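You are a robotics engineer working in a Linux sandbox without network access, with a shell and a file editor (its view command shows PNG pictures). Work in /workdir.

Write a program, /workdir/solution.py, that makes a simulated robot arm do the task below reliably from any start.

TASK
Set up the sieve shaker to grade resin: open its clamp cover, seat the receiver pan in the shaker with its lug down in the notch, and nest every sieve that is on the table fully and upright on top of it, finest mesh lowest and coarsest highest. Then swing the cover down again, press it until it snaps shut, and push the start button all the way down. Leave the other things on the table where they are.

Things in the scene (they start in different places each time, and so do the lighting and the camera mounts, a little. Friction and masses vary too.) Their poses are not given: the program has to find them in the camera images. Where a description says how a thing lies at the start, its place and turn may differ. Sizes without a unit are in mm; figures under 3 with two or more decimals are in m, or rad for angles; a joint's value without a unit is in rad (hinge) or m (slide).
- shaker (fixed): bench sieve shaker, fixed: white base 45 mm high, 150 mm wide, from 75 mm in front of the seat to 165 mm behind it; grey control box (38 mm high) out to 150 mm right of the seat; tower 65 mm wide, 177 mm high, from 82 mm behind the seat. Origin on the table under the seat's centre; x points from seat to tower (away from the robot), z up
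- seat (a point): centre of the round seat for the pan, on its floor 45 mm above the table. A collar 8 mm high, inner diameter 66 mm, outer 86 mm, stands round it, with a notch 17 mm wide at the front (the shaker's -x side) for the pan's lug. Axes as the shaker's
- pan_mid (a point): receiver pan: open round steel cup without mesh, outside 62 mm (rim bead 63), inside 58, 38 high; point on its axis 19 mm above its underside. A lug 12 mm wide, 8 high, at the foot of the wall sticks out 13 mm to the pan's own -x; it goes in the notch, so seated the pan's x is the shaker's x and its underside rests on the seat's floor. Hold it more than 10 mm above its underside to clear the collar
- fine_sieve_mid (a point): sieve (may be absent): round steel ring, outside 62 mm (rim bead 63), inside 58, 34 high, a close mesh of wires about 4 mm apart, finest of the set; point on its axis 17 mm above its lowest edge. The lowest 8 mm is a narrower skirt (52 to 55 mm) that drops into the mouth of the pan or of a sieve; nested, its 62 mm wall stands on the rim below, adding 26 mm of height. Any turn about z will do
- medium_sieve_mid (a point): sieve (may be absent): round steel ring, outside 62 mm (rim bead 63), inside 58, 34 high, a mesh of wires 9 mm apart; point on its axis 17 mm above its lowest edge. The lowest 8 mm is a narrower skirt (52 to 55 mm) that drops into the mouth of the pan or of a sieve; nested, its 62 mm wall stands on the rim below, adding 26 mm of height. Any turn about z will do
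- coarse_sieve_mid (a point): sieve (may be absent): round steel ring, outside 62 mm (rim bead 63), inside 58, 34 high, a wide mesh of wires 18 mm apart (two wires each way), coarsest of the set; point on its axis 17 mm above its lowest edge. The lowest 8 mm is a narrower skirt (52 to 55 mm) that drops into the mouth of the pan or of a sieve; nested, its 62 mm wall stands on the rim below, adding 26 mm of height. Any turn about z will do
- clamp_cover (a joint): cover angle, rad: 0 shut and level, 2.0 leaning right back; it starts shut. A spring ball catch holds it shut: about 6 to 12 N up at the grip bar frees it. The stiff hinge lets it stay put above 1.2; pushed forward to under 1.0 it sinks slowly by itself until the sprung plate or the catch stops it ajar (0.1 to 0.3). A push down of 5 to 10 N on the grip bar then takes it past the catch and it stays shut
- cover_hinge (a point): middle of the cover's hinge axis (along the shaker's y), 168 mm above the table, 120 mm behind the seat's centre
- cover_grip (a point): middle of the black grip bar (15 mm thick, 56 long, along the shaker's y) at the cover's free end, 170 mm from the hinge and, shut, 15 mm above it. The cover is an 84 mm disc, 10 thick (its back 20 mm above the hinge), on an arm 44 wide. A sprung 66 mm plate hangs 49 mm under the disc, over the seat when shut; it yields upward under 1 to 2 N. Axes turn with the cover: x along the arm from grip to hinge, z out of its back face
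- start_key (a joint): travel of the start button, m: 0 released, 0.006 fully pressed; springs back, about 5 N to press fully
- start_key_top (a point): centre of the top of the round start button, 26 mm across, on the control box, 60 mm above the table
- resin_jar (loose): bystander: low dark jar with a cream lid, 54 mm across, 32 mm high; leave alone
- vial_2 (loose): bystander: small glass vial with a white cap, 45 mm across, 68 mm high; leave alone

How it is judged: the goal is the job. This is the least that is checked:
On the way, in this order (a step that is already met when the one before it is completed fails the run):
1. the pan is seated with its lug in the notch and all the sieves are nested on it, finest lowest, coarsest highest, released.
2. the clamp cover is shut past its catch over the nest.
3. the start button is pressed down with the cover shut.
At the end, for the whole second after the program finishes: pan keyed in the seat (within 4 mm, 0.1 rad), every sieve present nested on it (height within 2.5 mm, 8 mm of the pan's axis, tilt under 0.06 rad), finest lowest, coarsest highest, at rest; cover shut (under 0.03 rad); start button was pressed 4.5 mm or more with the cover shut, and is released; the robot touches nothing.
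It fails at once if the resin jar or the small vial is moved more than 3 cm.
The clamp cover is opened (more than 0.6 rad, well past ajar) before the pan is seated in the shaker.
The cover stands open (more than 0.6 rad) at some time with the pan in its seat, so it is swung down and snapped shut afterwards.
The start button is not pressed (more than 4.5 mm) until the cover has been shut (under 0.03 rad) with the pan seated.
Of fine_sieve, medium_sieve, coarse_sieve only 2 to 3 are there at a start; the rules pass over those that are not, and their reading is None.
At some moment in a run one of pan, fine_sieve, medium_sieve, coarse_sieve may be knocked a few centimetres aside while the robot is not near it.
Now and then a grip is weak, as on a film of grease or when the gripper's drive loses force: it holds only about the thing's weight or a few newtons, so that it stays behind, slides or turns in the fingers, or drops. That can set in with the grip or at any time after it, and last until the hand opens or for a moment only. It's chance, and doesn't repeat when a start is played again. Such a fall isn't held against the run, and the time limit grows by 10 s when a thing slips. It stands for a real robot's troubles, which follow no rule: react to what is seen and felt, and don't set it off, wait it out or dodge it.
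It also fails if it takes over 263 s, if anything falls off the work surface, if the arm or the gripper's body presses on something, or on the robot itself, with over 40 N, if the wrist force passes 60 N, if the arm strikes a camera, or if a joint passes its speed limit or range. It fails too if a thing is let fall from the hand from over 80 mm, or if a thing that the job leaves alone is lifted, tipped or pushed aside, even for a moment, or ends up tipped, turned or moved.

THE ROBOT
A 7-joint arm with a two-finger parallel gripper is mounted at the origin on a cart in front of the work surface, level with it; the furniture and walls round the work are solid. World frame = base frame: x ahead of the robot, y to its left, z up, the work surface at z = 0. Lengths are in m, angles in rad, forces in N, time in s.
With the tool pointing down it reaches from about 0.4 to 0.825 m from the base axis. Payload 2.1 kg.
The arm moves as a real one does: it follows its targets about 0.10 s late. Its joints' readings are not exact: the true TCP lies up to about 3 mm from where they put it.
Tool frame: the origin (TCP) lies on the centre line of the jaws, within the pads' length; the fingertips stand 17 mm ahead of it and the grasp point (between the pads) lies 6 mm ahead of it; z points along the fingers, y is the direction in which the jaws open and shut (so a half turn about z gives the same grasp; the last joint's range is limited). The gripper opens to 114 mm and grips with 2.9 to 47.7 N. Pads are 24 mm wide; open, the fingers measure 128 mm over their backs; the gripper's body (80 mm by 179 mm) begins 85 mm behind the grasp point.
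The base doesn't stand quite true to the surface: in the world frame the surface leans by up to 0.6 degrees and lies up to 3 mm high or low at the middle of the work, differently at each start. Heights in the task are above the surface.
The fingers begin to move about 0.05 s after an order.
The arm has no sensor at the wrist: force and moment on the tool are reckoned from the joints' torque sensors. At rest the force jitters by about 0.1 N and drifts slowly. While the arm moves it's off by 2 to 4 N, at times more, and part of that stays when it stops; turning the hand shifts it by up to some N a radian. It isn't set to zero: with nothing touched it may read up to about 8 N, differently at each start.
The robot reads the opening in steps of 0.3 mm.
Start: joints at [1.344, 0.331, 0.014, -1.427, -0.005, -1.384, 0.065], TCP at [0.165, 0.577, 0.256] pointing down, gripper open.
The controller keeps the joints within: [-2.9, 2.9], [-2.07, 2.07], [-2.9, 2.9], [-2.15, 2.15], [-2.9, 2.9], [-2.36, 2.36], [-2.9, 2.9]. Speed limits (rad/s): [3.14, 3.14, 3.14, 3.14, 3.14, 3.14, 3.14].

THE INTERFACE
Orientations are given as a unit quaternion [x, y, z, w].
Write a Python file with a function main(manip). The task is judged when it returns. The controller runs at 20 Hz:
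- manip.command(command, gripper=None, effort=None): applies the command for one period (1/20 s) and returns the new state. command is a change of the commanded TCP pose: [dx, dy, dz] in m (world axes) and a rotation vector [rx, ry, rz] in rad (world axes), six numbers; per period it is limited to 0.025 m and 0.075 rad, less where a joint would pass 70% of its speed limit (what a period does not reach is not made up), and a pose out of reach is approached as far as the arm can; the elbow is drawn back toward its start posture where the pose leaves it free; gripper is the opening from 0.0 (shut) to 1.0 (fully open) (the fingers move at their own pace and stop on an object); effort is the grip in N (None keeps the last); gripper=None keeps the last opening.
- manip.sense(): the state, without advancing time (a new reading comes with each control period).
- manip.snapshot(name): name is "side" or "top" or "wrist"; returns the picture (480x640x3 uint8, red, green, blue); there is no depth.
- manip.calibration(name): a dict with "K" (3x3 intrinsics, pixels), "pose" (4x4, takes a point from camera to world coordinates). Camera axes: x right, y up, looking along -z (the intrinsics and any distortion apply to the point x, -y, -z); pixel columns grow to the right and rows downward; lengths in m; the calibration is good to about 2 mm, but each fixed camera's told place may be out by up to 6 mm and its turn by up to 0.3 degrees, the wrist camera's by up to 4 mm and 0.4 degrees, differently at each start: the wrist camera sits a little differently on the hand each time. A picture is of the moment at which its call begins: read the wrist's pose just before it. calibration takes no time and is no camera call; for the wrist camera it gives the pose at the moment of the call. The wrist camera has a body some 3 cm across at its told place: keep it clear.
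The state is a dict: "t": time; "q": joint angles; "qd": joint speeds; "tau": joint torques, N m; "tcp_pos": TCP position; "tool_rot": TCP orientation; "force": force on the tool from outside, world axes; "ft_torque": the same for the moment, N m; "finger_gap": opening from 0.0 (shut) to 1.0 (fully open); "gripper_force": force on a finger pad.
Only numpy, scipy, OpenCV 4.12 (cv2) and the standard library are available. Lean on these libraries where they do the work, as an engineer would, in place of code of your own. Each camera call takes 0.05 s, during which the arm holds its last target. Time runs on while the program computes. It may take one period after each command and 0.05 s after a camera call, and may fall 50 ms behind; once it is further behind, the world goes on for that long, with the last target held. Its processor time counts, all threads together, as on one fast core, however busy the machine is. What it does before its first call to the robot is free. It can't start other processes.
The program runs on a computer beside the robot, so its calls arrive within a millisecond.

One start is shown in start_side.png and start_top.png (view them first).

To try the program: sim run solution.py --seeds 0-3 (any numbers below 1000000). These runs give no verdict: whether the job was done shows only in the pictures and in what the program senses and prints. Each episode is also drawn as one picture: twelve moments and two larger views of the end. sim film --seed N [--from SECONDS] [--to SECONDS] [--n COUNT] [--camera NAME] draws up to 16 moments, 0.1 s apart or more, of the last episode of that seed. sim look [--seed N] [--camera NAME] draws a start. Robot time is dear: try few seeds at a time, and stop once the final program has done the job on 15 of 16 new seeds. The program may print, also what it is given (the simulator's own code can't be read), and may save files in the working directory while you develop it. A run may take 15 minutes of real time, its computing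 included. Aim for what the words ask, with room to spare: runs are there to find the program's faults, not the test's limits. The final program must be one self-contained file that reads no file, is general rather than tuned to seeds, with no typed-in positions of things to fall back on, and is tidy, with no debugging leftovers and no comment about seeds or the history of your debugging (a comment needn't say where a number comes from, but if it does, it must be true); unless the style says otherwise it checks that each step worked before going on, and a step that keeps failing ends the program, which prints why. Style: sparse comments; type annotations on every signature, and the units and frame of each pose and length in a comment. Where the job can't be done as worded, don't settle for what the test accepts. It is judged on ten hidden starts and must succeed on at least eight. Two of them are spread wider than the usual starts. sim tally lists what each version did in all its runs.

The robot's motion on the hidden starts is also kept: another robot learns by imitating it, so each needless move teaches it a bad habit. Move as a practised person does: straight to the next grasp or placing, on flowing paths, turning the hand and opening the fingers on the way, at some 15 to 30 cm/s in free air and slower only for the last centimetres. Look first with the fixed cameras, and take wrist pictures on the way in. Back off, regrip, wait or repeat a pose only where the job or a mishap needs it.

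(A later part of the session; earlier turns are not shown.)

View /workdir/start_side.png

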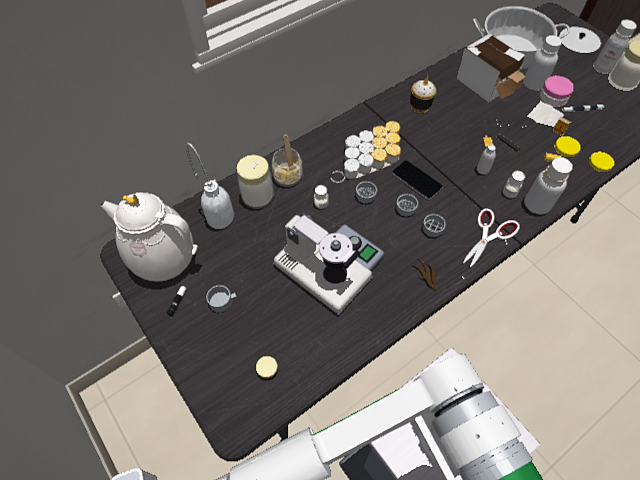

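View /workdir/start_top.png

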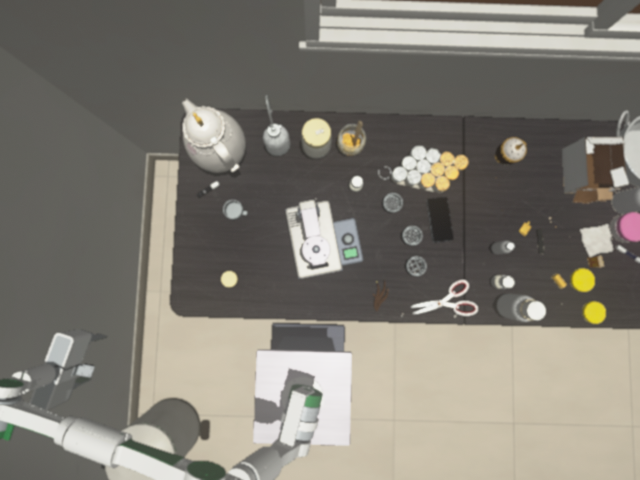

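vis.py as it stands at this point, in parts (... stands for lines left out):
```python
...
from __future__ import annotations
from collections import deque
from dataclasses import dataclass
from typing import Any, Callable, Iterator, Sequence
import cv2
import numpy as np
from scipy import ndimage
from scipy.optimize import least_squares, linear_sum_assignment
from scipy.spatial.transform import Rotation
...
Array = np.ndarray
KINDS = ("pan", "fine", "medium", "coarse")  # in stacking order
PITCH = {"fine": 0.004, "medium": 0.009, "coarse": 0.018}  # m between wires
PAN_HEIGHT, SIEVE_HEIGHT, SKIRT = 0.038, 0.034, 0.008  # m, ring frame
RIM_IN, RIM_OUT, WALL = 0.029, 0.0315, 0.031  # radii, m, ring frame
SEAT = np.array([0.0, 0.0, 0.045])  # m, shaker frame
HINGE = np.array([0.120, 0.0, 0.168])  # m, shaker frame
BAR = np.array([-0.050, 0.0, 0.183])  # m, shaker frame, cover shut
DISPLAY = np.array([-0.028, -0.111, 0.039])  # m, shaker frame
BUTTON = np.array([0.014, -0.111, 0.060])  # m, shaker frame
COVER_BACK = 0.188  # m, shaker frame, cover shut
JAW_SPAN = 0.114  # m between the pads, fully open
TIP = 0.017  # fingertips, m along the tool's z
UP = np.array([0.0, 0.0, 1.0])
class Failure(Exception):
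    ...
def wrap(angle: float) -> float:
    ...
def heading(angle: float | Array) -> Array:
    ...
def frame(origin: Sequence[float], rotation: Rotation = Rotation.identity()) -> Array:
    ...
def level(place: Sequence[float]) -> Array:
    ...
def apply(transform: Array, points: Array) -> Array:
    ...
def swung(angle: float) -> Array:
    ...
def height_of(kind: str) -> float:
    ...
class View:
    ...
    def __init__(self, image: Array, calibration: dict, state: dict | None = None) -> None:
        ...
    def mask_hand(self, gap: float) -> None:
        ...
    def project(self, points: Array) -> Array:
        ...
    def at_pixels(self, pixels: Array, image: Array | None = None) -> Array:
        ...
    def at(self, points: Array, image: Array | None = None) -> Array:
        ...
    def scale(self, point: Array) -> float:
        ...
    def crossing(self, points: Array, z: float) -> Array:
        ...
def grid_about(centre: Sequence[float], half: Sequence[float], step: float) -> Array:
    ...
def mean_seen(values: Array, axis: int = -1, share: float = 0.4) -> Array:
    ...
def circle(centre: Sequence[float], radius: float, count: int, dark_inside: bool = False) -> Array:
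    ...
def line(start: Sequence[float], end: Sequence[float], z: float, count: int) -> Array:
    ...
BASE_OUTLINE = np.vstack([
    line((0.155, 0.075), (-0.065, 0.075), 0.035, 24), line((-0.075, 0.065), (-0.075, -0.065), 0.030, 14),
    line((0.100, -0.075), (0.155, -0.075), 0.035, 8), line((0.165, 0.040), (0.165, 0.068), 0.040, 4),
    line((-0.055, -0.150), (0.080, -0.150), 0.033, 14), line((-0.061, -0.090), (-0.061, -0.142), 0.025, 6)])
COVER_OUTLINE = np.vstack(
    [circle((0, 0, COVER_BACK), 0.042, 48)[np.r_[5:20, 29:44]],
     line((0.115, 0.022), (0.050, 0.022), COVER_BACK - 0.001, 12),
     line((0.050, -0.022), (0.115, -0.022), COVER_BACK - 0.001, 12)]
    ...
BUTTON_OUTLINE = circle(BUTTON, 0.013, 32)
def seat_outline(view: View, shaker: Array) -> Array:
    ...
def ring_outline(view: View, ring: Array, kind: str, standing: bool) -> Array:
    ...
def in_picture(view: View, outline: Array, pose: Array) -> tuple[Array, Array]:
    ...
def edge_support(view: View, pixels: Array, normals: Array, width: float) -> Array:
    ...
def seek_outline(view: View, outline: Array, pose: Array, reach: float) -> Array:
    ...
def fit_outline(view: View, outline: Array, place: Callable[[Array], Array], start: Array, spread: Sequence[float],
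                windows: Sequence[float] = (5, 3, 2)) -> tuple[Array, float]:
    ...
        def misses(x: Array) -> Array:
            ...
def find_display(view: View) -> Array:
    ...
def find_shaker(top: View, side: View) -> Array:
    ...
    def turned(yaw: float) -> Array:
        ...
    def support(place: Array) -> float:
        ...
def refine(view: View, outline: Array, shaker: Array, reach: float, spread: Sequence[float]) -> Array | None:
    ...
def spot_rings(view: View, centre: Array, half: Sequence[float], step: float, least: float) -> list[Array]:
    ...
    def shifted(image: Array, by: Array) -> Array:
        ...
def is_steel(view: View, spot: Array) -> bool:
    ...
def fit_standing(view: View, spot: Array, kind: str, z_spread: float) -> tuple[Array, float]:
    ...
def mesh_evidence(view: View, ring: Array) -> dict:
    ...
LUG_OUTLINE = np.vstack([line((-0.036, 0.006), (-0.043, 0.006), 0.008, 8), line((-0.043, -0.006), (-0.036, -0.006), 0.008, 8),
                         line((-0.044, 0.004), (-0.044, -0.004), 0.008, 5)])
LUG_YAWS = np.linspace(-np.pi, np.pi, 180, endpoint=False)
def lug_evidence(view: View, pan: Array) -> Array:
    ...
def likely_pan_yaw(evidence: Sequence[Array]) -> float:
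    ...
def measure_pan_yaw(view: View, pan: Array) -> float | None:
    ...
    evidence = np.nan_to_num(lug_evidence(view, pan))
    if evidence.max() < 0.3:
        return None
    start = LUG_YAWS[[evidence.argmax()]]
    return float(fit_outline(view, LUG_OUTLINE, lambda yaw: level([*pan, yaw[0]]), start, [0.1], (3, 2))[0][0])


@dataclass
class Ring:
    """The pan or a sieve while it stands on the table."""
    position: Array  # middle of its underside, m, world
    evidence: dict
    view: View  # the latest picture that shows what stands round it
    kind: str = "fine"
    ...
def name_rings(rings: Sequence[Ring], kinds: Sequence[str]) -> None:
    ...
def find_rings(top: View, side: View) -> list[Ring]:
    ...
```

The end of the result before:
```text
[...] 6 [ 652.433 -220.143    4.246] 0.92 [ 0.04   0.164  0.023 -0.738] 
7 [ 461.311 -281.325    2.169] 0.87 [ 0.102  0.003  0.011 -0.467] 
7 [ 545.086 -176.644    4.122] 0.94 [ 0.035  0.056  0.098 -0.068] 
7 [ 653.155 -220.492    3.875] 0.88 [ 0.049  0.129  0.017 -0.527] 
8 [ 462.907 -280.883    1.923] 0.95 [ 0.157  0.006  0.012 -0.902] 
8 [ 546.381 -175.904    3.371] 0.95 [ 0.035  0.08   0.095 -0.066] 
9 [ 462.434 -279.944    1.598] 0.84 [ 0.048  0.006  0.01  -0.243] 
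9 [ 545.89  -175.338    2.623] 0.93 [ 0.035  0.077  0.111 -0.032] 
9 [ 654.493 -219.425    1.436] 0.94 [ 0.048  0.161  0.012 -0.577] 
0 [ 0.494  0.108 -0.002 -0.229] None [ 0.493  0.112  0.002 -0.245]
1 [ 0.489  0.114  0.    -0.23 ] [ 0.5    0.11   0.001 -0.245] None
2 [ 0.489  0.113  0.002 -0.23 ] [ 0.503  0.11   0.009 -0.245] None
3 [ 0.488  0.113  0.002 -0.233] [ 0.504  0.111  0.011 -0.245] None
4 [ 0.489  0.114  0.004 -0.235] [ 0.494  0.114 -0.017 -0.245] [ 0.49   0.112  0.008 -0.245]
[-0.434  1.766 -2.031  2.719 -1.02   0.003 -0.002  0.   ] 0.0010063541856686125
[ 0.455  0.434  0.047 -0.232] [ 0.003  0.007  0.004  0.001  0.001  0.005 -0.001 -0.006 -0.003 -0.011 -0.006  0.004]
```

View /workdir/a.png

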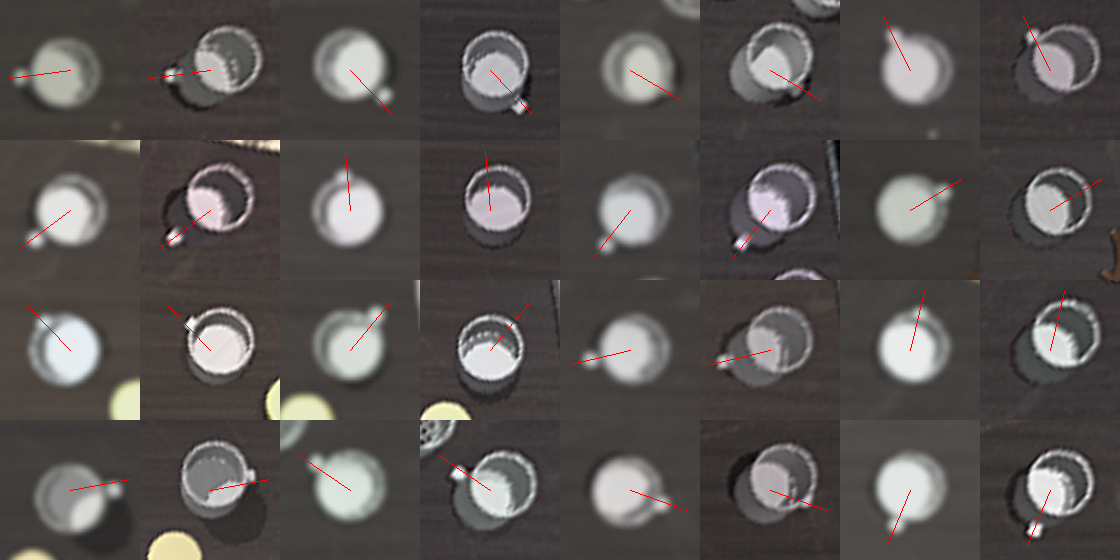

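```bash
cd /workdir; cat > job.py <<'E'
# ---------------------------------------------------------------- the ring in the hand

def hand_frame(pose: Array) -> Array:
    """4x4 world transform (m) of a hand pose, with z up along the wrist."""
    return frame(pose[:3], Rotation.from_euler("ZY", [pose[3], -pose[4]]))


FLIP = frame((0, 0, 0), Rotation.from_rotvec([np.pi, 0.0, 0.0]))  # between the tool and hand frames


def held_frame(hold: Array, kind: str) -> Array:
    """Ring to hand frame (m). hold: the mouth's centre (m, hand frame) and the ring's turn about the jaws' axis."""
    return frame(hold[:3], Rotation.from_rotvec([0.0, hold[3], 0.0])) @ frame(-height_of(kind) * UP)


def measure_hold(view: View, hold: Array, kind: str) -> Array | None:
    """How the ring sits in the hand (see held_frame), starting from hold; None if it is not seen."""
    def place(guess: Array) -> Array:
        return view.tool @ FLIP @ held_frame(guess, kind)

    outline = ring_outline(view, place(hold), kind, False)

    def fit(guess: Array) -> tuple[Array, float]:
        shift = seek_outline(view, outline, place(guess), 0.008) @ (view.tool @ FLIP)[:3, :3]
        return fit_outline(view, outline, place, guess + np.r_[shift, 0.0], (0.003, 0.003, 0.004, 0.05))

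    best, share = fit(hold)
    if share < 0.6:
        guesses = [hold + [0.012 * np.sin(turn), 0, -drop, turn] for drop in (0.006, 0.014) for turn in (-0.4, 0.0, 0.4)]
        best, share = max([(best, share), *map(fit, guesses)], key=lambda entry: entry[1])
    return best if share > 0.4 else None


def hide_ring(view: View, ring: Array, kind: str) -> None:
    """Mask out a ring at a 4x4 world pose (m)."""
    points = np.vstack([circle((0, 0, z), RIM_OUT + 0.002, 24)[:, :3] for z in (0.0, height_of(kind))])
    hull = cv2.convexHull(view.project(apply(ring, points)).astype(np.int32))
    view.shade[cv2.fillConvexPoly(np.zeros(view.shade.shape, np.uint8), hull, 1) > 0] = np.nan


def measure_nested(view: View, position: Array, kind: str, reach: float) -> tuple[Array, float] | None:
    """World position (m) of the underside of a ring in the shaker near position, and its tilt."""
    def place(guess: Array) -> Array:
        return frame(guess[:3], Rotation.from_rotvec([*guess[3:], 0.0])) @ frame(-height_of(kind) * UP)

    outline = ring_outline(view, frame(position), kind, False)
    start = position + seek_outline(view, outline, frame(position), reach) + height_of(kind) * UP
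    fitted, share = fit_outline(view, outline, place, np.r_[start, 0.0, 0.0], (0.003, 0.003, 0.004, 0.02, 0.02))
    return (fitted[:3] - height_of(kind) * UP, float(np.hypot(*fitted[3:]))) if share > 0.4 else None


# ---------------------------------------------------------------- moving

PERIOD = 0.05  # s
FAST, NEAR, SLOW = 0.27, 0.14, 0.02  # m/s: in free air, close to things, into contact
TURN = 1.3  # rad/s
WRIST_RANGE = 2.68  # rad the hand may turn from facing away from the base

# Points of the hand (m, hand frame)
BODY = np.array([[x, y, z] for z in (0.079, 0.12, 0.16) for x in (-0.04, 0.0, 0.04) for y in np.linspace(-0.09, 0.09, 9)]
                + [[0.093, 0.0, 0.163], [0.075, 0.02, 0.163], [0.075, -0.02, 0.163], [0.075, 0.0, 0.145]])
FINGERS = np.array([[x, side * y, 0.0] for x in (-0.014, 0.0, 0.014) for y in (0.045, 0.051, 0.057) for side in (-1, 1)])
# Tower and open cover as boxes, lowest and highest corner (m, shaker frame)
UPRIGHTS = np.array([[[0.082, -0.042, 0.0], [0.150, 0.042, 0.18]], [[0.110, -0.042, 0.17], [0.215, 0.042, 0.33]]])


def clearance(poses: Array, shaker: Array) -> Array:
    """Distance (m) from the hand at each hand pose to the shaker's tower and open cover."""
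    turns = Rotation.from_euler("ZY", poses[:, 3:] * [1, -1]).as_matrix()
    points = np.vstack([BODY, FINGERS - TIP * UP, FINGERS + 0.03 * UP]) @ turns.transpose(0, 2, 1) + poses[:, None, :3]
    points = apply(np.linalg.inv(level(shaker)), points)[:, :, None]
    return np.linalg.norm(points - np.clip(points, UPRIGHTS[:, 0], UPRIGHTS[:, 1]), axis=-1).min((1, 2))


def timed(poses: Array, speed: float) -> Array:
    """One hand pose per period along the line through poses, after the first, at speed (m/s) or less."""
    steps = np.diff(poses, axis=0)
    lasts = np.maximum(np.linalg.norm(steps[:, :3], axis=1) / speed, np.linalg.norm(steps[:, 3:], axis=1) / TURN)
    times = np.r_[0.0, np.cumsum(lasts + 1e-9)]
    ticks = np.linspace(0, times[-1], int(np.ceil(times[-1] / PERIOD)) + 1)[1:]
    return np.stack([np.interp(ticks, times, column) for column in poses.T], 1)


class Arm:
    """Follows reference hand poses through a moving average, which rounds corners and eases starts and stops."""

    SMOOTH = 6  # periods

    def __init__(self, manip: Any) -> None:
        self.manip = manip
        self.state = manip.sense()
        self.sent = frame(self.state["tcp_pos"], Rotation.from_quat(self.state["tool_rot"]))  # tool to world, m
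        self.ref = np.r_[self.state["tcp_pos"], np.arctan2(self.sent[1, 0], self.sent[0, 0]), 0.0]
        self.recent = deque([self.ref] * self.SMOOTH, maxlen=self.SMOOTH)
        self.targets = deque([self.ref] * 4, maxlen=4)
        self.trim = np.zeros(6)  # world shift (m) and rotation vector that cancel the steady tracking error
        self.gap, self.effort = JAW_SPAN, 20.0
        self.forces = deque([np.array(self.state["force"])], maxlen=4)
        self.zero = np.zeros(3)

    @property
    def position(self) -> Array:
        """The measured TCP (m, world)."""
        return np.array(self.state["tcp_pos"])

    @property
    def opening(self) -> float:
        """m between the pads."""
        return self.state["finger_gap"] * JAW_SPAN

    @property
    def force(self) -> Array:
        """Force on the hand since tare (N, world)."""
        return self.forces[-1] - self.zero

    def tare(self) -> None:
        self.zero = np.mean(self.forces, 0)

    def step(self, ref: Array, free: bool = True) -> None:
        """One period toward the hand pose ref; free is False where contact may deflect the arm."""
        self.ref = np.array(ref)
        self.recent.append(self.ref)
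        self.targets.append(np.mean(self.recent, 0))
        tool = hand_frame(self.targets[-1]) @ FLIP
        tool[:3, 3] += self.trim[:3]
        tool[:3, :3] = Rotation.from_rotvec(self.trim[3:]).as_matrix() @ tool[:3, :3]
        turn = Rotation.from_matrix(tool[:3, :3] @ self.sent[:3, :3].T).as_rotvec()
        self.state = self.manip.command(np.r_[tool[:3, 3] - self.sent[:3, 3], turn], self.gap / JAW_SPAN, self.effort)
        self.sent = tool
        self.forces.append(np.array(self.state["force"]))
        if free:
            self.update_trim()

    def update_trim(self) -> None:
        due = hand_frame(0.7 * self.targets[-3] + 0.3 * self.targets[-2]) @ FLIP  # the arm runs that late
        turn = Rotation.from_matrix(due[:3, :3]) * Rotation.from_quat(self.state["tool_rot"]).inv()
        pace = np.linalg.norm((self.targets[-1] - self.targets[0]) * [1, 1, 1, 0.2, 0.2]) / (3 * PERIOD)
        gain = 0.02 + 0.15 / (1 + (pace / 0.05) ** 2)
        self.trim += gain * np.r_[due[:3, 3] - self.position, turn.as_rotvec()]
        self.trim = np.clip(self.trim, -np.repeat([0.015, 0.05], 3), np.repeat([0.015, 0.05], 3))

    def follow(self, path: Array) -> None:
        for ref in path:
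            self.step(ref)

    def line_to(self, pose: Array, speed: float) -> Array:
        return timed(np.array([self.ref, pose]), speed)

    def move(self, pose: Array, speed: float) -> None:
        self.follow(self.line_to(pose, speed))

    def rest(self, periods: int, free: bool = True) -> None:
        for _ in range(periods):
            self.step(self.ref, free)

    def halt(self, pose: Array) -> None:
        """Drop what is left of the motion and aim at the hand pose."""
        self.ref = np.array(pose)
        self.recent.extend([self.ref] * self.SMOOTH)

    def look(self, camera: str = "wrist") -> View:
        state, calibration = self.manip.sense(), self.manip.calibration(camera)
        view = View(self.manip.snapshot(camera), calibration, state if camera == "wrist" else None)
        self.targets.extend([self.targets[-1]] * max(1, round((self.manip.sense()["t"] - state["t"]) / PERIOD)))
        return view

    def press(self, floor: float, limit: float, speed: float = SLOW) -> bool:
        """Go straight down until limit (N) is felt or the TCP is at floor (m, world z); tells which."""
        while self.targets[-2][2] > floor + 1e-4:
            self.step(np.r_[self.ref[:2], max(self.ref[2] - speed * PERIOD, floor), self.ref[3:]], self.force[2] < 2)
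            if self.force[2] > limit:
                self.halt(np.r_[self.ref[:2], self.position[2], self.ref[3:]])
                return True
        return False

    def grip(self, width: float, effort: float) -> bool:
        """Shut the fingers; tells whether they stopped on something of that width (m)."""
        self.gap, self.effort = 0.0, effort
        before = self.opening
        for period in range(24):
            self.step(self.ref, self.opening > width + 0.012)
            if self.opening < width - 0.008 or (period > 2 and before - self.opening < 0.0005):
                break
            before = self.opening
        return self.holds(width)

    def holds(self, width: float) -> bool:
        return abs(self.opening - width) < 0.005

    def release(self, gap: float) -> None:
        """Open to gap (m) and wait until the pads are clear."""
        clear = min(gap - 0.002, self.opening + 0.008)
        self.gap = gap
        for _ in range(20):
            self.step(self.ref, False)
            if self.opening > clear:
                break


# ---------------------------------------------------------------- the job

BAR_LENGTH, RING_WIDTH = 0.056, 0.0625  # m between the pads
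BAR_GAP, RING_GAP = 0.080, 0.082  # m, opening on the way in
OPEN_ANGLE, OPEN_TILT = 1.92, 0.35  # rad: the open cover, and the hand's lean there, which saves reach
GRIP_HEIGHT = 0.034  # m, TCP above a ring's underside
TRIES = 4


class Job:
    def __init__(self, manip: Any) -> None:
        self.arm = Arm(manip)
        self.top, self.side = self.arm.look("top"), self.arm.look("side")
        self.shaker = find_shaker(self.top, self.side)  # [x, y, z, yaw], world, m
        self.rings = find_rings(self.top, self.side)  # still on the table
        self.stack: list[tuple[str, Array]] = []  # kind and underside (m, world), lowest first
        self.hinge_fit = self.shaker  # the shaker's place as the cover shows it
        self.bar_pose = np.zeros(5)  # hand pose at which the open cover was let go
        dbg('shaker', self.shaker, [(r.kind, r.position, round(r.yaw,2)) for r in self.rings])

    def run(self) -> None:
        self.open_cover()
        while self.rings:
            self.stack_next()
        self.shut_cover()
        self.press_start()

    def pose_at(self, point: Sequence[float], turn: float = 0.0, tilt: float = 0.0) -> Array:
        """Hand pose with the TCP at a point (m, shaker frame), turned from the shaker's x."""
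        return np.r_[apply(level(self.shaker), point), self.shaker[3] + turn, tilt]

    def route(self, points: Sequence[Array], end: Array, speed: float = FAST) -> Array:
        """Path by world points (m) to the hand pose end, turning on the way and bent round the open cover."""
        corners = np.array([self.arm.ref[:3], *points, end[:3]])
        run = np.r_[0.0, np.cumsum(np.linalg.norm(np.diff(corners, axis=0), axis=1) + 1e-6)]
        angles = self.arm.ref[3:] + np.outer(run / run[-1], end[3:] - self.arm.ref[3:])
        poses = np.vstack([self.arm.ref, timed(np.hstack([corners, angles]), speed)])
        first, last = clearance(poses[[0, -1]], self.shaker)
        done = np.linspace(0, run[-1], len(poses))
        wanted = np.minimum(0.025, np.minimum(first + 0.2 * done, last + 0.2 * done[::-1]) - 0.002)
        away = (poses[:, :3] - self.pose_at((0.15, 0, 0))[:3]) * [1, 1, 0]
        away /= np.linalg.norm(away, axis=1, keepdims=True) + 1e-9
        push = np.zeros(len(poses))
        for _ in range(15):
            short = wanted - clearance(poses + np.c_[push[:, None] * away, np.zeros((len(poses), 2))], self.shaker)
            if short.max() <= 0:
                break
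            push += np.where(short > 0, short + 0.002, 0.0)
        poses[:, :3] += push[:, None] * away
        if push.max() > 0: dbg('push', push.max())
        return timed(poses, speed)

    # ---- cover

    def bar_at(self, angle: float) -> Array:
        """Hand pose that holds the bar with the cover at angle."""
        point = apply(level(self.hinge_fit) @ swung(angle), BAR - [0.002, 0, 0])
        pose = np.r_[point, self.hinge_fit[3], OPEN_TILT * angle / OPEN_ANGLE]
        pose[:3] += 0.006 * hand_frame(pose)[:3, 2]
        return pose

    def sight_cover(self, reach: float) -> bool:
        fitted = refine(self.arm.look(), COVER_OUTLINE, self.shaker, reach, (0.005, 0.005, 0.005, 0.02))
        dbg('cover', fitted)
        if fitted is not None:
            self.shaker = self.hinge_fit = fitted
        return fitted is not None

    def grip_bar(self) -> bool:
        """Shut the fingers on the bar's ends, giving way sideways until it is midway between them."""
        arm = self.arm
        across = heading(self.hinge_fit[3] + np.pi / 2)
        arm.rest(3)
        arm.tare()
        arm.gap, arm.effort = 0.0, 20.0
        for _ in range(30):
            before, pull = arm.opening, arm.force @ across
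            give = np.clip(0.0001 * (pull - np.clip(pull, -4, 4)), -0.001, 0.001)
            arm.halt(arm.targets[-1] + np.r_[give * across, 0, 0]) if give else None
            arm.step(arm.ref, arm.opening > BAR_LENGTH + 0.014)
            dbg('  gb', round(arm.opening, 4), arm.force, round(arm.state['gripper_force'], 1), arm.position)
            if arm.opening < BAR_LENGTH - 0.008 or (arm.opening < BAR_LENGTH + 0.003 and before - arm.opening < 0.0005
                                                   and abs(pull) < 7):
                break
        return arm.holds(BAR_LENGTH)

    def swing(self, start: float, end: float) -> bool:
        """Turn the gripped cover between two angles, yielding to all but the force along the arc."""
        arm = self.arm
        offset = arm.ref - self.bar_at(start)
        angle, way = start, np.sign(end - start)
        while way * (end - angle) > 1e-6:
            rate = min(1.15, 0.25 + 4 * max(angle, 0.0))  # rad/s, slow at the catch
            angle += way * min(rate * PERIOD, abs(end - angle))
            along = self.bar_at(angle - way * 0.2 * rate + 0.01)[:3] - self.bar_at(angle - way * 0.2 * rate)[:3]
            along /= np.linalg.norm(along)
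            strain = arm.force - (arm.force @ along) * along
            offset[:3] += 0.00005 * strain * max(0.0, 1 - 6 / (np.linalg.norm(strain) + 1e-9))
            arm.step(self.bar_at(angle) + offset, False)
            dbg('  sw', round(angle, 2), round(arm.opening, 4), arm.force, offset[:3] * 1e3)
            if not arm.holds(BAR_LENGTH) or np.linalg.norm(arm.force) > 40:
                return False
        return True

    def open_cover(self) -> None:
        arm = self.arm
        arm.gap = BAR_GAP
        arm.follow(arm.line_to(self.pose_at((-0.08, 0.02, 0.275)), FAST))
        seen = self.sight_cover(0.025)
        arm.move(self.bar_at(0) + [0, 0, 0.04, 0, 0], NEAR)
        arm.rest(1)
        if not self.sight_cover(0.006 if seen else 0.025):
            raise Failure("the cover is not where the fixed cameras put it")
        arm.move(self.bar_at(0), 0.1)
        arm.rest(2)
        if not (self.grip_bar() and self.swing(0.0, OPEN_ANGLE)):
            raise Failure("the bar slipped")
        arm.rest(5, False)
        self.bar_pose = arm.ref
        arm.release(BAR_GAP)
        arm.move(self.above_bar(), NEAR)

    def above_bar(self) -> Array:
        return self.bar_pose + np.r_[0.042 * hand_frame(self.bar_pose)[:3, 2], 0, 0]

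    def shut_cover(self) -> None:
        arm = self.arm
        arm.gap = BAR_GAP
        above = self.above_bar()
        arm.follow(self.route([np.r_[self.pose_at((0.04, 0, 0))[:2], above[2]]], above))
        arm.look()
        arm.move(self.bar_pose, 0.1)
        arm.rest(2)
        if not (self.grip_bar() and self.swing(OPEN_ANGLE, 0.04)):
            raise Failure("the bar slipped")
        hit = arm.press(self.bar_at(0)[2] - 0.012, 20, 0.03)
        dbg('shut', hit, arm.position - self.bar_at(0)[:3], arm.force)
        arm.release(BAR_GAP)
        arm.move(arm.ref + [0, 0, 0.04, 0, 0], NEAR)
        dbg('after', refine(arm.look(), COVER_OUTLINE, self.hinge_fit, 0.008, (0.005, 0.005, 0.005, 0.02)), self.hinge_fit)

    def press_start(self) -> None:
        arm = self.arm
        arm.move(self.pose_at((-0.04, -0.11, 0.235), -0.6), FAST)
        arm.gap = 0.0
        arm.move(self.pose_at(BUTTON + [0, 0, 0.15], -np.pi / 2), FAST)
        arm.move(self.pose_at(BUTTON + [0, 0, 0.07], -np.pi / 2), FAST)
        fit = refine(arm.look(), BUTTON_OUTLINE, self.shaker, 0.012, (0.005, 0.005, 0.0005, 0.0001))
        dbg('button', fit, self.shaker)
        arm.move(self.pose_at(BUTTON + [0, 0, TIP + 0.012], -np.pi / 2), NEAR)
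        arm.rest(3)
        arm.tare()
        hit = arm.press(self.pose_at(BUTTON)[2] + TIP - 0.016, 12)
        dbg('pressed', hit, arm.position[2] - self.pose_at(BUTTON)[2] - TIP, arm.force)
        arm.rest(2, False)
        arm.move(arm.ref + [0, 0, 0.05, 0, 0], NEAR)
        arm.rest(6)

    # ---- pan and sieves

    def grasp_pose(self, ring: Ring, keep: float | None = None) -> Array:
        """The hand pose for ring that needs least turning and has room; keep is a yaw already steered for."""
        reach = np.arctan2(ring.position[1], ring.position[0])
        yaws = reach + np.linspace(-WRIST_RANGE, WRIST_RANGE, 108)
        twist = np.zeros_like(yaws)
        if ring.kind == "pan":
            yaws = yaws[np.abs(wrap(yaws - ring.yaw)) < 0.5]
            twist = wrap(yaws - ring.yaw)
        poses = np.c_[np.tile(ring.position + GRIP_HEIGHT * UP, (len(yaws), 1)), yaws, np.zeros_like(yaws)]
        cost = np.abs(yaws - (self.arm.ref[3] if keep is None else keep)) + np.abs(yaws - twist - self.shaker[3])
        cost += 1.5 * twist ** 2 + 400 * np.maximum(0.025 - clearance(poses, self.shaker), 0)
        turns = Rotation.from_euler("z", yaws).as_matrix().transpose(0, 2, 1)
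        body, fingers = BODY * 1.1 @ turns + poses[:, None, :3], FINGERS @ turns + poses[:, None, :3] - 0.004 * UP
        cost += 6 * (occupied(self.top, body) & occupied(self.side, body)).mean(1)
        cost += 8 * occupied(ring.view, fingers).mean(1)
        dbg('grasp', ring.kind, round(yaws[cost.argmin()], 2), round(cost.min(), 2))
        return poses[cost.argmin()]

    def sight_ring(self, ring: Ring, reach: float) -> float | None:
        """Update ring from a wrist picture. Returns None if it is not seen."""
        view = self.arm.look()
        others = [other.position for other in self.rings if other is not ring]
        for spot in spot_rings(view, ring.position, (reach, reach), 0.002, 0.65):
            if any(np.linalg.norm((spot - other)[:2]) < 0.04 for other in others):
                continue
            position, share = fit_standing(view, spot, ring.kind, 0.005)
            dbg('ring', ring.kind, position, round(share, 2))
            if share > 0.6:
                ring.position, ring.view = position, view
                ring.evidence = mesh_evidence(view, frame(position)) or ring.evidence
                dbg('   ev', np.array(list(ring.evidence.values())))
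                return share
        return None

    def fetch(self, ring: Ring) -> Array:
        arm = self.arm
        arm.gap = RING_GAP
        back, height = (0.05, 0.18) if ring.kind == "pan" else (0.02, max(0.13, arm.ref[2]))

        def viewpoint(grasp: Array) -> Array:
            return np.r_[grasp[:2] - back * heading(grasp[3])[:2], ring.position[2] + height, grasp[3:]]

        grasp = self.grasp_pose(ring)
        via = []
        if arm.ref[2] > 0.33:
            way = (viewpoint(grasp) - arm.ref)[:3] * [1, 1, 0]
            via = [arm.ref[:3] + way * min(1.0, 0.1 / np.linalg.norm(way))]
        path = self.route(via, viewpoint(grasp))
        arm.follow(path[:-2])
        seen = self.sight_ring(ring, 0.07)
        if seen and ring.kind == "pan":
            ring.yaw = measure_pan_yaw(ring.view, ring.position) or ring.yaw
            dbg('lug', ring.yaw)
        grasp = self.grasp_pose(ring, grasp[3])
        arm.move(viewpoint(grasp), FAST)
        path = arm.line_to(grasp + [0, 0, 0.05, 0, 0], NEAR)
        arm.follow(path[:5])
        if not self.sight_ring(ring, 0.012 if seen else 0.07):
            raise Failure("ring not seen")
        if ring.kind == "pan":
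            yaw = measure_pan_yaw(ring.view, ring.position)
            dbg('lug', yaw)
            ring.yaw = yaw or ring.yaw
        grasp[:3] = ring.position + GRIP_HEIGHT * UP
        arm.move(grasp + [0, 0, 0.04, 0, 0], 0.2)
        arm.move(grasp, 0.1)
        arm.rest(3)
        ok = arm.grip(RING_WIDTH, 20.0)
        dbg('grip', ok, arm.opening, arm.state['gripper_force'], arm.position - grasp[:3])
        return grasp

    def nest_position(self) -> Array:
        """Where the next ring's underside belongs (m, world)."""
        if not self.stack:
            return apply(level(self.shaker), SEAT)
        kind, position = self.stack[-1]
        return position + (height_of(kind) - SKIRT) * UP

    def sight_nest(self, view: View) -> bool:
        if not self.stack:
            fitted = refine(view, seat_outline(view, self.shaker), self.shaker, 0.012, (0.004, 0.004, 0.004, 0.0001))
            dbg('seat', fitted, self.shaker)
            self.shaker = self.shaker if fitted is None else fitted
            return fitted is not None
        kind, position = self.stack[-1]
        nested = measure_nested(view, position, kind, 0.008)
        dbg('nest', nested, position)
        if nested is not None:
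            self.stack[-1] = kind, nested[0]
        return nested is not None

    def stack_next(self) -> None:
        arm = self.arm
        ring = min(self.rings, key=lambda ring: KINDS.index(ring.kind))
        grasp = self.fetch(ring)
        kind = ring.kind
        yaw = self.shaker[3] + (wrap(grasp[3] - ring.yaw) if kind == "pan" else np.clip(grasp[3] - self.shaker[3], -0.3, 0.3))
        hold = np.array([0, 0, height_of(kind) - GRIP_HEIGHT, 0])

        def placing(lift: float) -> Array:
            pose = np.r_[0, 0, 0, yaw, hold[3]]
            pose[:3] = self.nest_position() + lift * UP - (hand_frame(pose) @ held_frame(hold, kind))[:3, 3]
            return pose

        arm.move(grasp + [0, 0, 0.085, 0, 0], 0.2)
        hold = measure_hold(arm.look(), hold, kind)
        dbg('hold', hold, arm.opening)
        side = np.sign(apply(np.linalg.inv(level(self.shaker)), ring.position)[1])
        gate = placing(0.035 if kind == "pan" else 0.026)
        gate[:3] += level(self.shaker)[:3, :3] @ [-0.05, 0.06 * side, 0]
        arm.follow(self.route([], gate))
        arm.follow(arm.line_to(placing(0.024), NEAR)[:4])
        view = arm.look()
        hold = measure_hold(view, hold, kind)
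        dbg('hold', hold, arm.opening)
        hide_ring(view, view.tool @ FLIP @ held_frame(hold, kind), kind)
        self.sight_nest(view)
        arm.move(placing(0.022), NEAR)
        arm.move(placing(0.014), 0.04)
        hold = measure_hold(arm.look(), hold, kind)
        dbg('hold', hold, arm.opening)
        arm.move(placing(0.010), 0.04)
        arm.tare()
        hit = arm.press(placing(-0.005)[2], 6)
        dbg('placed', hit, (arm.position - placing(0)[:3]) * 1e3, arm.force)
        arm.release(RING_GAP)
        arm.move(arm.ref + [0, 0, 0.035, 0, 0], NEAR)
        nested = measure_nested(arm.look(), self.nest_position(), kind, 0.006)
        dbg('nested', nested, (nested[0] - self.nest_position()) * 1e3)
        self.stack.append((kind, nested[0]))
        self.rings.remove(ring)


def occupied(view: View, points: Array) -> Array:
    """Whether something brighter than the table shows at these world points (m)."""
    table = np.nanpercentile(view.at(grid_about(points.mean((0, 1)) * [1, 1, 0], (0.12, 0.12), 0.01)), 35)
    return np.nan_to_num(view.at(points) - table) > 0.35


def main(manip: Any) -> None:
    try:
        Job(manip).run()
    except Failure as failure:
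        print(f"Stopped: {failure}")
E
sed -i 's/^@dataclass$/@dataclass(eq=False)/' vis.py
cat > rec.py <<'E'

import pickle, traceback, hashlib
np.set_printoptions(precision=4, suppress=True, linewidth=220)
_M=[None]; _TXT=[]
def dbg(*a):
    _TXT.append((_M[0].sense()['t'], [np.array(x) if isinstance(x,np.ndarray) else x for x in a]))
class Rec:
    def __init__(s,m): s.m=m; s.log=[]; s.pics=[]
    def sense(s): return s.m.sense()
    def calibration(s,n): return s.m.calibration(n)
    def command(s,c,g=None,e=None):
        st=s.m.command(c,g,e); s.log.append((c,g,e,st)); return st
    def snapshot(s,n):
        st=s.m.sense(); c=s.m.calibration(n); im=s.m.snapshot(n); s.pics.append((im,c,st if n=='wrist' else None)); dbg('PIC',len(s.pics)-1,n); return im
_main=main
def main(m):
    r=Rec(m); _M[0]=m
    try: _main(r)
    except Exception: print(traceback.format_exc())
    name=hashlib.md5(r.pics[0][1]['pose'].tobytes()).hexdigest()[:6]
    print('dump',name,'t',m.sense()['t'])
    txt='\n'.join('%.2f '%t+' '.join(str(x) for x in a) for t,a in _TXT).replace('array','').replace('np.float64','')
    open(f'/workdir/d/{name}.txt','w').write(txt+'\n')
    pickle.dump((r.log,r.pics),open(f'/workdir/d/{name}.pkl','wb'))
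E
cat > mk.sh <<'E'
cat vis.py job.py rec.py > dev.py
E
cat > go.sh <<'E'
# usage: go.sh seed...
sh mk.sh
for s in "$@"; do ( sim run dev.py --seeds $s > d/out$s.txt 2>&1; n=$(grep -o 'dump [0-9a-f]*' d/out$s.txt | cut -c6-); [ -n "$n" ] && mv d/$n.txt d/r$s.txt && mv d/$n.pkl d/r$s.pkl ) ; cat d/out$s.txt | grep -v '^1 run'; done
E
time sh go.sh 0; cat d/r0.txt
```

```text
seed 0: ran (14.58 s, 0.38 s of it while the program computed)
  peaks (forces smoothed over 0.04 s; joint_speed as a share of its limit): {'wrist_N': 14.52, 'joint_speed': 0.36}
  printed:
    Traceback (most recent call last):
      File "/workdir/dev.py", line 936, in main
        try: _main(r)
             ~~~~~^^^
      File "/workdir/dev.py", line 916, in main
        Job(manip).run()
        ~~~~~~~~~~~~~~^^
      File "/workdir/dev.py", line 638, in run
        self.stack_next()
        ~~~~~~~~~~~~~~~^^
      File "/workdir/dev.py", line 903, in stack_next
        dbg('nested', nested, (nested[0] - self.nest_position()) * 1e3)
                               ~~~~~~^^^
    TypeError: 'NoneType' object is not subscriptable
    
    dump 11160a t 13.225
seed 0 drawn, picture: /workdir/pics/film_18_0.png
0.05 PIC 0 top
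0.10 PIC 1 side
0.37 shaker [ 0.4925  0.1171  0.     -0.2451] [('medium', ([ 0.6535, -0.219 , -0.    ]), 0.0), ('fine', ([ 0.461 , -0.2768, -0.    ]), 0.0), ('coarse', ([ 0.5449, -0.1731, -0.    ]), 0.0), ('pan', ([0.5465, 0.288 , 0.    ]), 0.77)]
2.27 PIC 2 wrist
2.27 cover [ 0.4924  0.1113 -0.0012 -0.2283]
2.82 PIC 3 wrist
2.82 cover [ 0.4905  0.1131 -0.0007 -0.2295]
3.52   gb 0.0801 [-0.4515  1.3122  0.339 ] 0.0 [0.44   0.1251 0.1882]
3.57   gb 0.077 [-0.4774  1.1726  0.1192] 0.0 [0.4399 0.1255 0.1873]
3.62   gb 0.0715 [-0.0776  0.1833 -1.1242] 0.0 [0.44   0.1253 0.1868]
3.67   gb 0.0652 [ 0.1822  0.4423 -1.0493] 0.0 [0.44   0.125  0.1865]
3.72   gb 0.0586 [ 1.6581  3.1507 -4.5927] 1.1 [0.4403 0.1256 0.1866]
3.77   gb 0.056 [ 2.1229  1.4854 -5.4702] 20.0 [0.4407 0.1268 0.1868]
3.82   gb 0.056 [ 3.0298  2.4791 -5.5099] 20.0 [0.4407 0.1267 0.187 ]
3.87   sw 0.01 0.056 [ 2.4671  3.0308 -5.9719] [0. 0. 0.]
3.92   sw 0.03 0.056 [ 3.0085  3.9088 -6.7507] [0. 0. 0.]
3.97   sw 0.05 0.056 [ 3.0957  4.395  -8.1107] [0. 0. 0.]
4.02   sw 0.07 0.056 [ 3.3486  6.1488 -7.4673] [0. 0. 0.]
4.07   sw 0.09 0.056 [ 4.435   6.5466 -9.2737] [ 0.0316  0.0491 -0.0015]
4.12   sw 0.12 0.056 [  7.0914   5.3741 -12.599 ] [ 0.1016  0.1351 -0.0056]
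4.17   sw 0.16 0.056 [  6.8606   6.8371 -10.4571] [ 0.2589  0.2327 -0.0185]
4.22   sw 0.21 0.056 [  9.3821   6.4635 -14.0435] [ 0.4254  0.3709 -0.0333]
4.27   sw 0.26 0.056 [ 8.2965  5.0251 -9.8133] [ 0.715   0.5307 -0.0656]
4.32   sw 0.32 0.056 [  5.356    6.2438 -11.9125] [ 0.9333  0.6361 -0.0986]
4.37   sw 0.37 0.056 [ 3.3698  4.75   -5.9028] [ 1.0815  0.7449 -0.1267]
4.42   sw 0.43 0.056 [ 3.6981  6.6362 -5.7291] [ 1.1029  0.7647 -0.1315]
4.47   sw 0.49 0.056 [ 4.7095  4.4935 -5.7772] [ 1.1752  0.8512 -0.1498]
4.52   sw 0.55 0.056 [ 2.5807  4.0924 -6.3796] [ 1.246   0.8985 -0.1747]
4.57   sw 0.6 0.056 [ 3.0222  4.5204 -7.3534] [ 1.2554  0.9056 -0.1784]
4.62   sw 0.66 0.056 [-0.2342  4.5907 -6.3762] [ 1.3075  0.9416 -0.2027]
4.67   sw 0.72 0.056 [ 0.5578  5.2754 -7.5617] [ 1.3075  0.9416 -0.2027]
4.72   sw 0.78 0.056 [ 0.8458  4.0725 -4.8451] [ 1.3265  0.9611 -0.2131]
4.77   sw 0.83 0.056 [ 0.358   3.7771 -6.7775] [ 1.3265  0.9611 -0.2131]
4.82   sw 0.89 0.056 [ 2.2959  3.5301 -6.7701] [ 1.3265  0.9611 -0.2131]
4.87   sw 0.95 0.056 [ 0.6633  2.7999 -7.2802] [ 1.364   0.9837 -0.2459]
4.92   sw 1.01 0.056 [ 2.3703  4.2926 -6.6531] [ 1.3724  0.9877 -0.2545]
4.97   sw 1.06 0.056 [-0.5345  3.1162 -6.2239] [ 1.4243  1.0296 -0.3089]
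5.02   sw 1.12 0.056 [ 0.2359  4.2684 -6.6978] [ 1.4243  1.0296 -0.3089]
5.07   sw 1.18 0.056 [ 0.9108  3.4161 -6.4106] [ 1.4467  1.0511 -0.3377]
5.12   sw 1.24 0.056 [-1.0794  3.7149 -5.8948] [ 1.4655  1.067  -0.3663]
5.17   sw 1.29 0.056 [-2.4385  2.3115 -2.126 ] [ 1.4655  1.067  -0.3663]
5.22   sw 1.35 0.056 [-1.1555  3.6095 -1.5333] [ 1.4655  1.067  -0.3663]
5.27   sw 1.41 0.056 [-1.7751  3.1957 -1.262 ] [ 1.4655  1.067  -0.3663]
5.32   sw 1.47 0.056 [-1.8241  4.1696 -3.6268] [ 1.4655  1.067  -0.3663]
5.37   sw 1.52 0.056 [-3.2153  3.888   1.2597] [ 1.4655  1.067  -0.3663]
5.42   sw 1.58 0.056 [-4.08    2.4699  0.074 ] [ 1.4655  1.067  -0.3663]
5.47   sw 1.64 0.056 [-3.6573  4.293   0.5219] [ 1.4655  1.067  -0.3663]
5.52   sw 1.7 0.056 [-2.4781  1.2499  0.2195] [ 1.4655  1.067  -0.3663]
5.57   sw 1.75 0.056 [-3.0001  1.9547 -0.4274] [ 1.4655  1.067  -0.3663]
5.62   sw 1.81 0.056 [-4.116   2.1296 -0.4454] [ 1.4655  1.067  -0.3663]
5.67   sw 1.87 0.056 [-0.1448  1.6723  0.0693] [ 1.4655  1.067  -0.3663]
5.72   sw 1.92 0.056 [-1.047   1.5621 -0.8697] [ 1.4655  1.067  -0.3663]
6.47 grasp pan 0.41 1.83
6.47 push 0.0927408563118943
8.22 PIC 4 wrist
8.22 ring pan [0.5419 0.2809 0.0074] 0.88
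8.22    ev [0.035  0.0007 0.0022 0.0967]
8.22 lug 0.7935893431493308
8.22 grasp pan 0.45 1.24
8.62 PIC 5 wrist
8.62 ring pan [0.5425 0.2808 0.0061] 0.92
8.62    ev [0.035  0.001  0.0028 0.0909]
8.62 lug 0.7904612682031498
9.97 grip True 0.0623134401972873 19.998703049495816 [-0.0004 -0.0002 -0.0006]
10.47 PIC 6 wrist
10.47 hold [ 0.0001 -0.0021  0.0046  0.0091] 0.0623134401972873
11.52 PIC 7 wrist
11.52 hold [ 0.0004 -0.0019  0.0052  0.0031] 0.0623134401972873
11.52 seat [ 0.4913  0.115   0.0052 -0.2295] [ 0.4905  0.1131 -0.0007 -0.2295]
12.22 PIC 8 wrist
12.28 hold [ 0.0033 -0.0021  0.0148 -0.0534] 0.0623134401972873
12.72 placed True [ 1.191  -0.7417 14.7109] [-0.4048  0.4887  7.9484]
13.22 PIC 9 wrist

real	0m52.212s
user	0m0.074s
sys	0m0.039s
```

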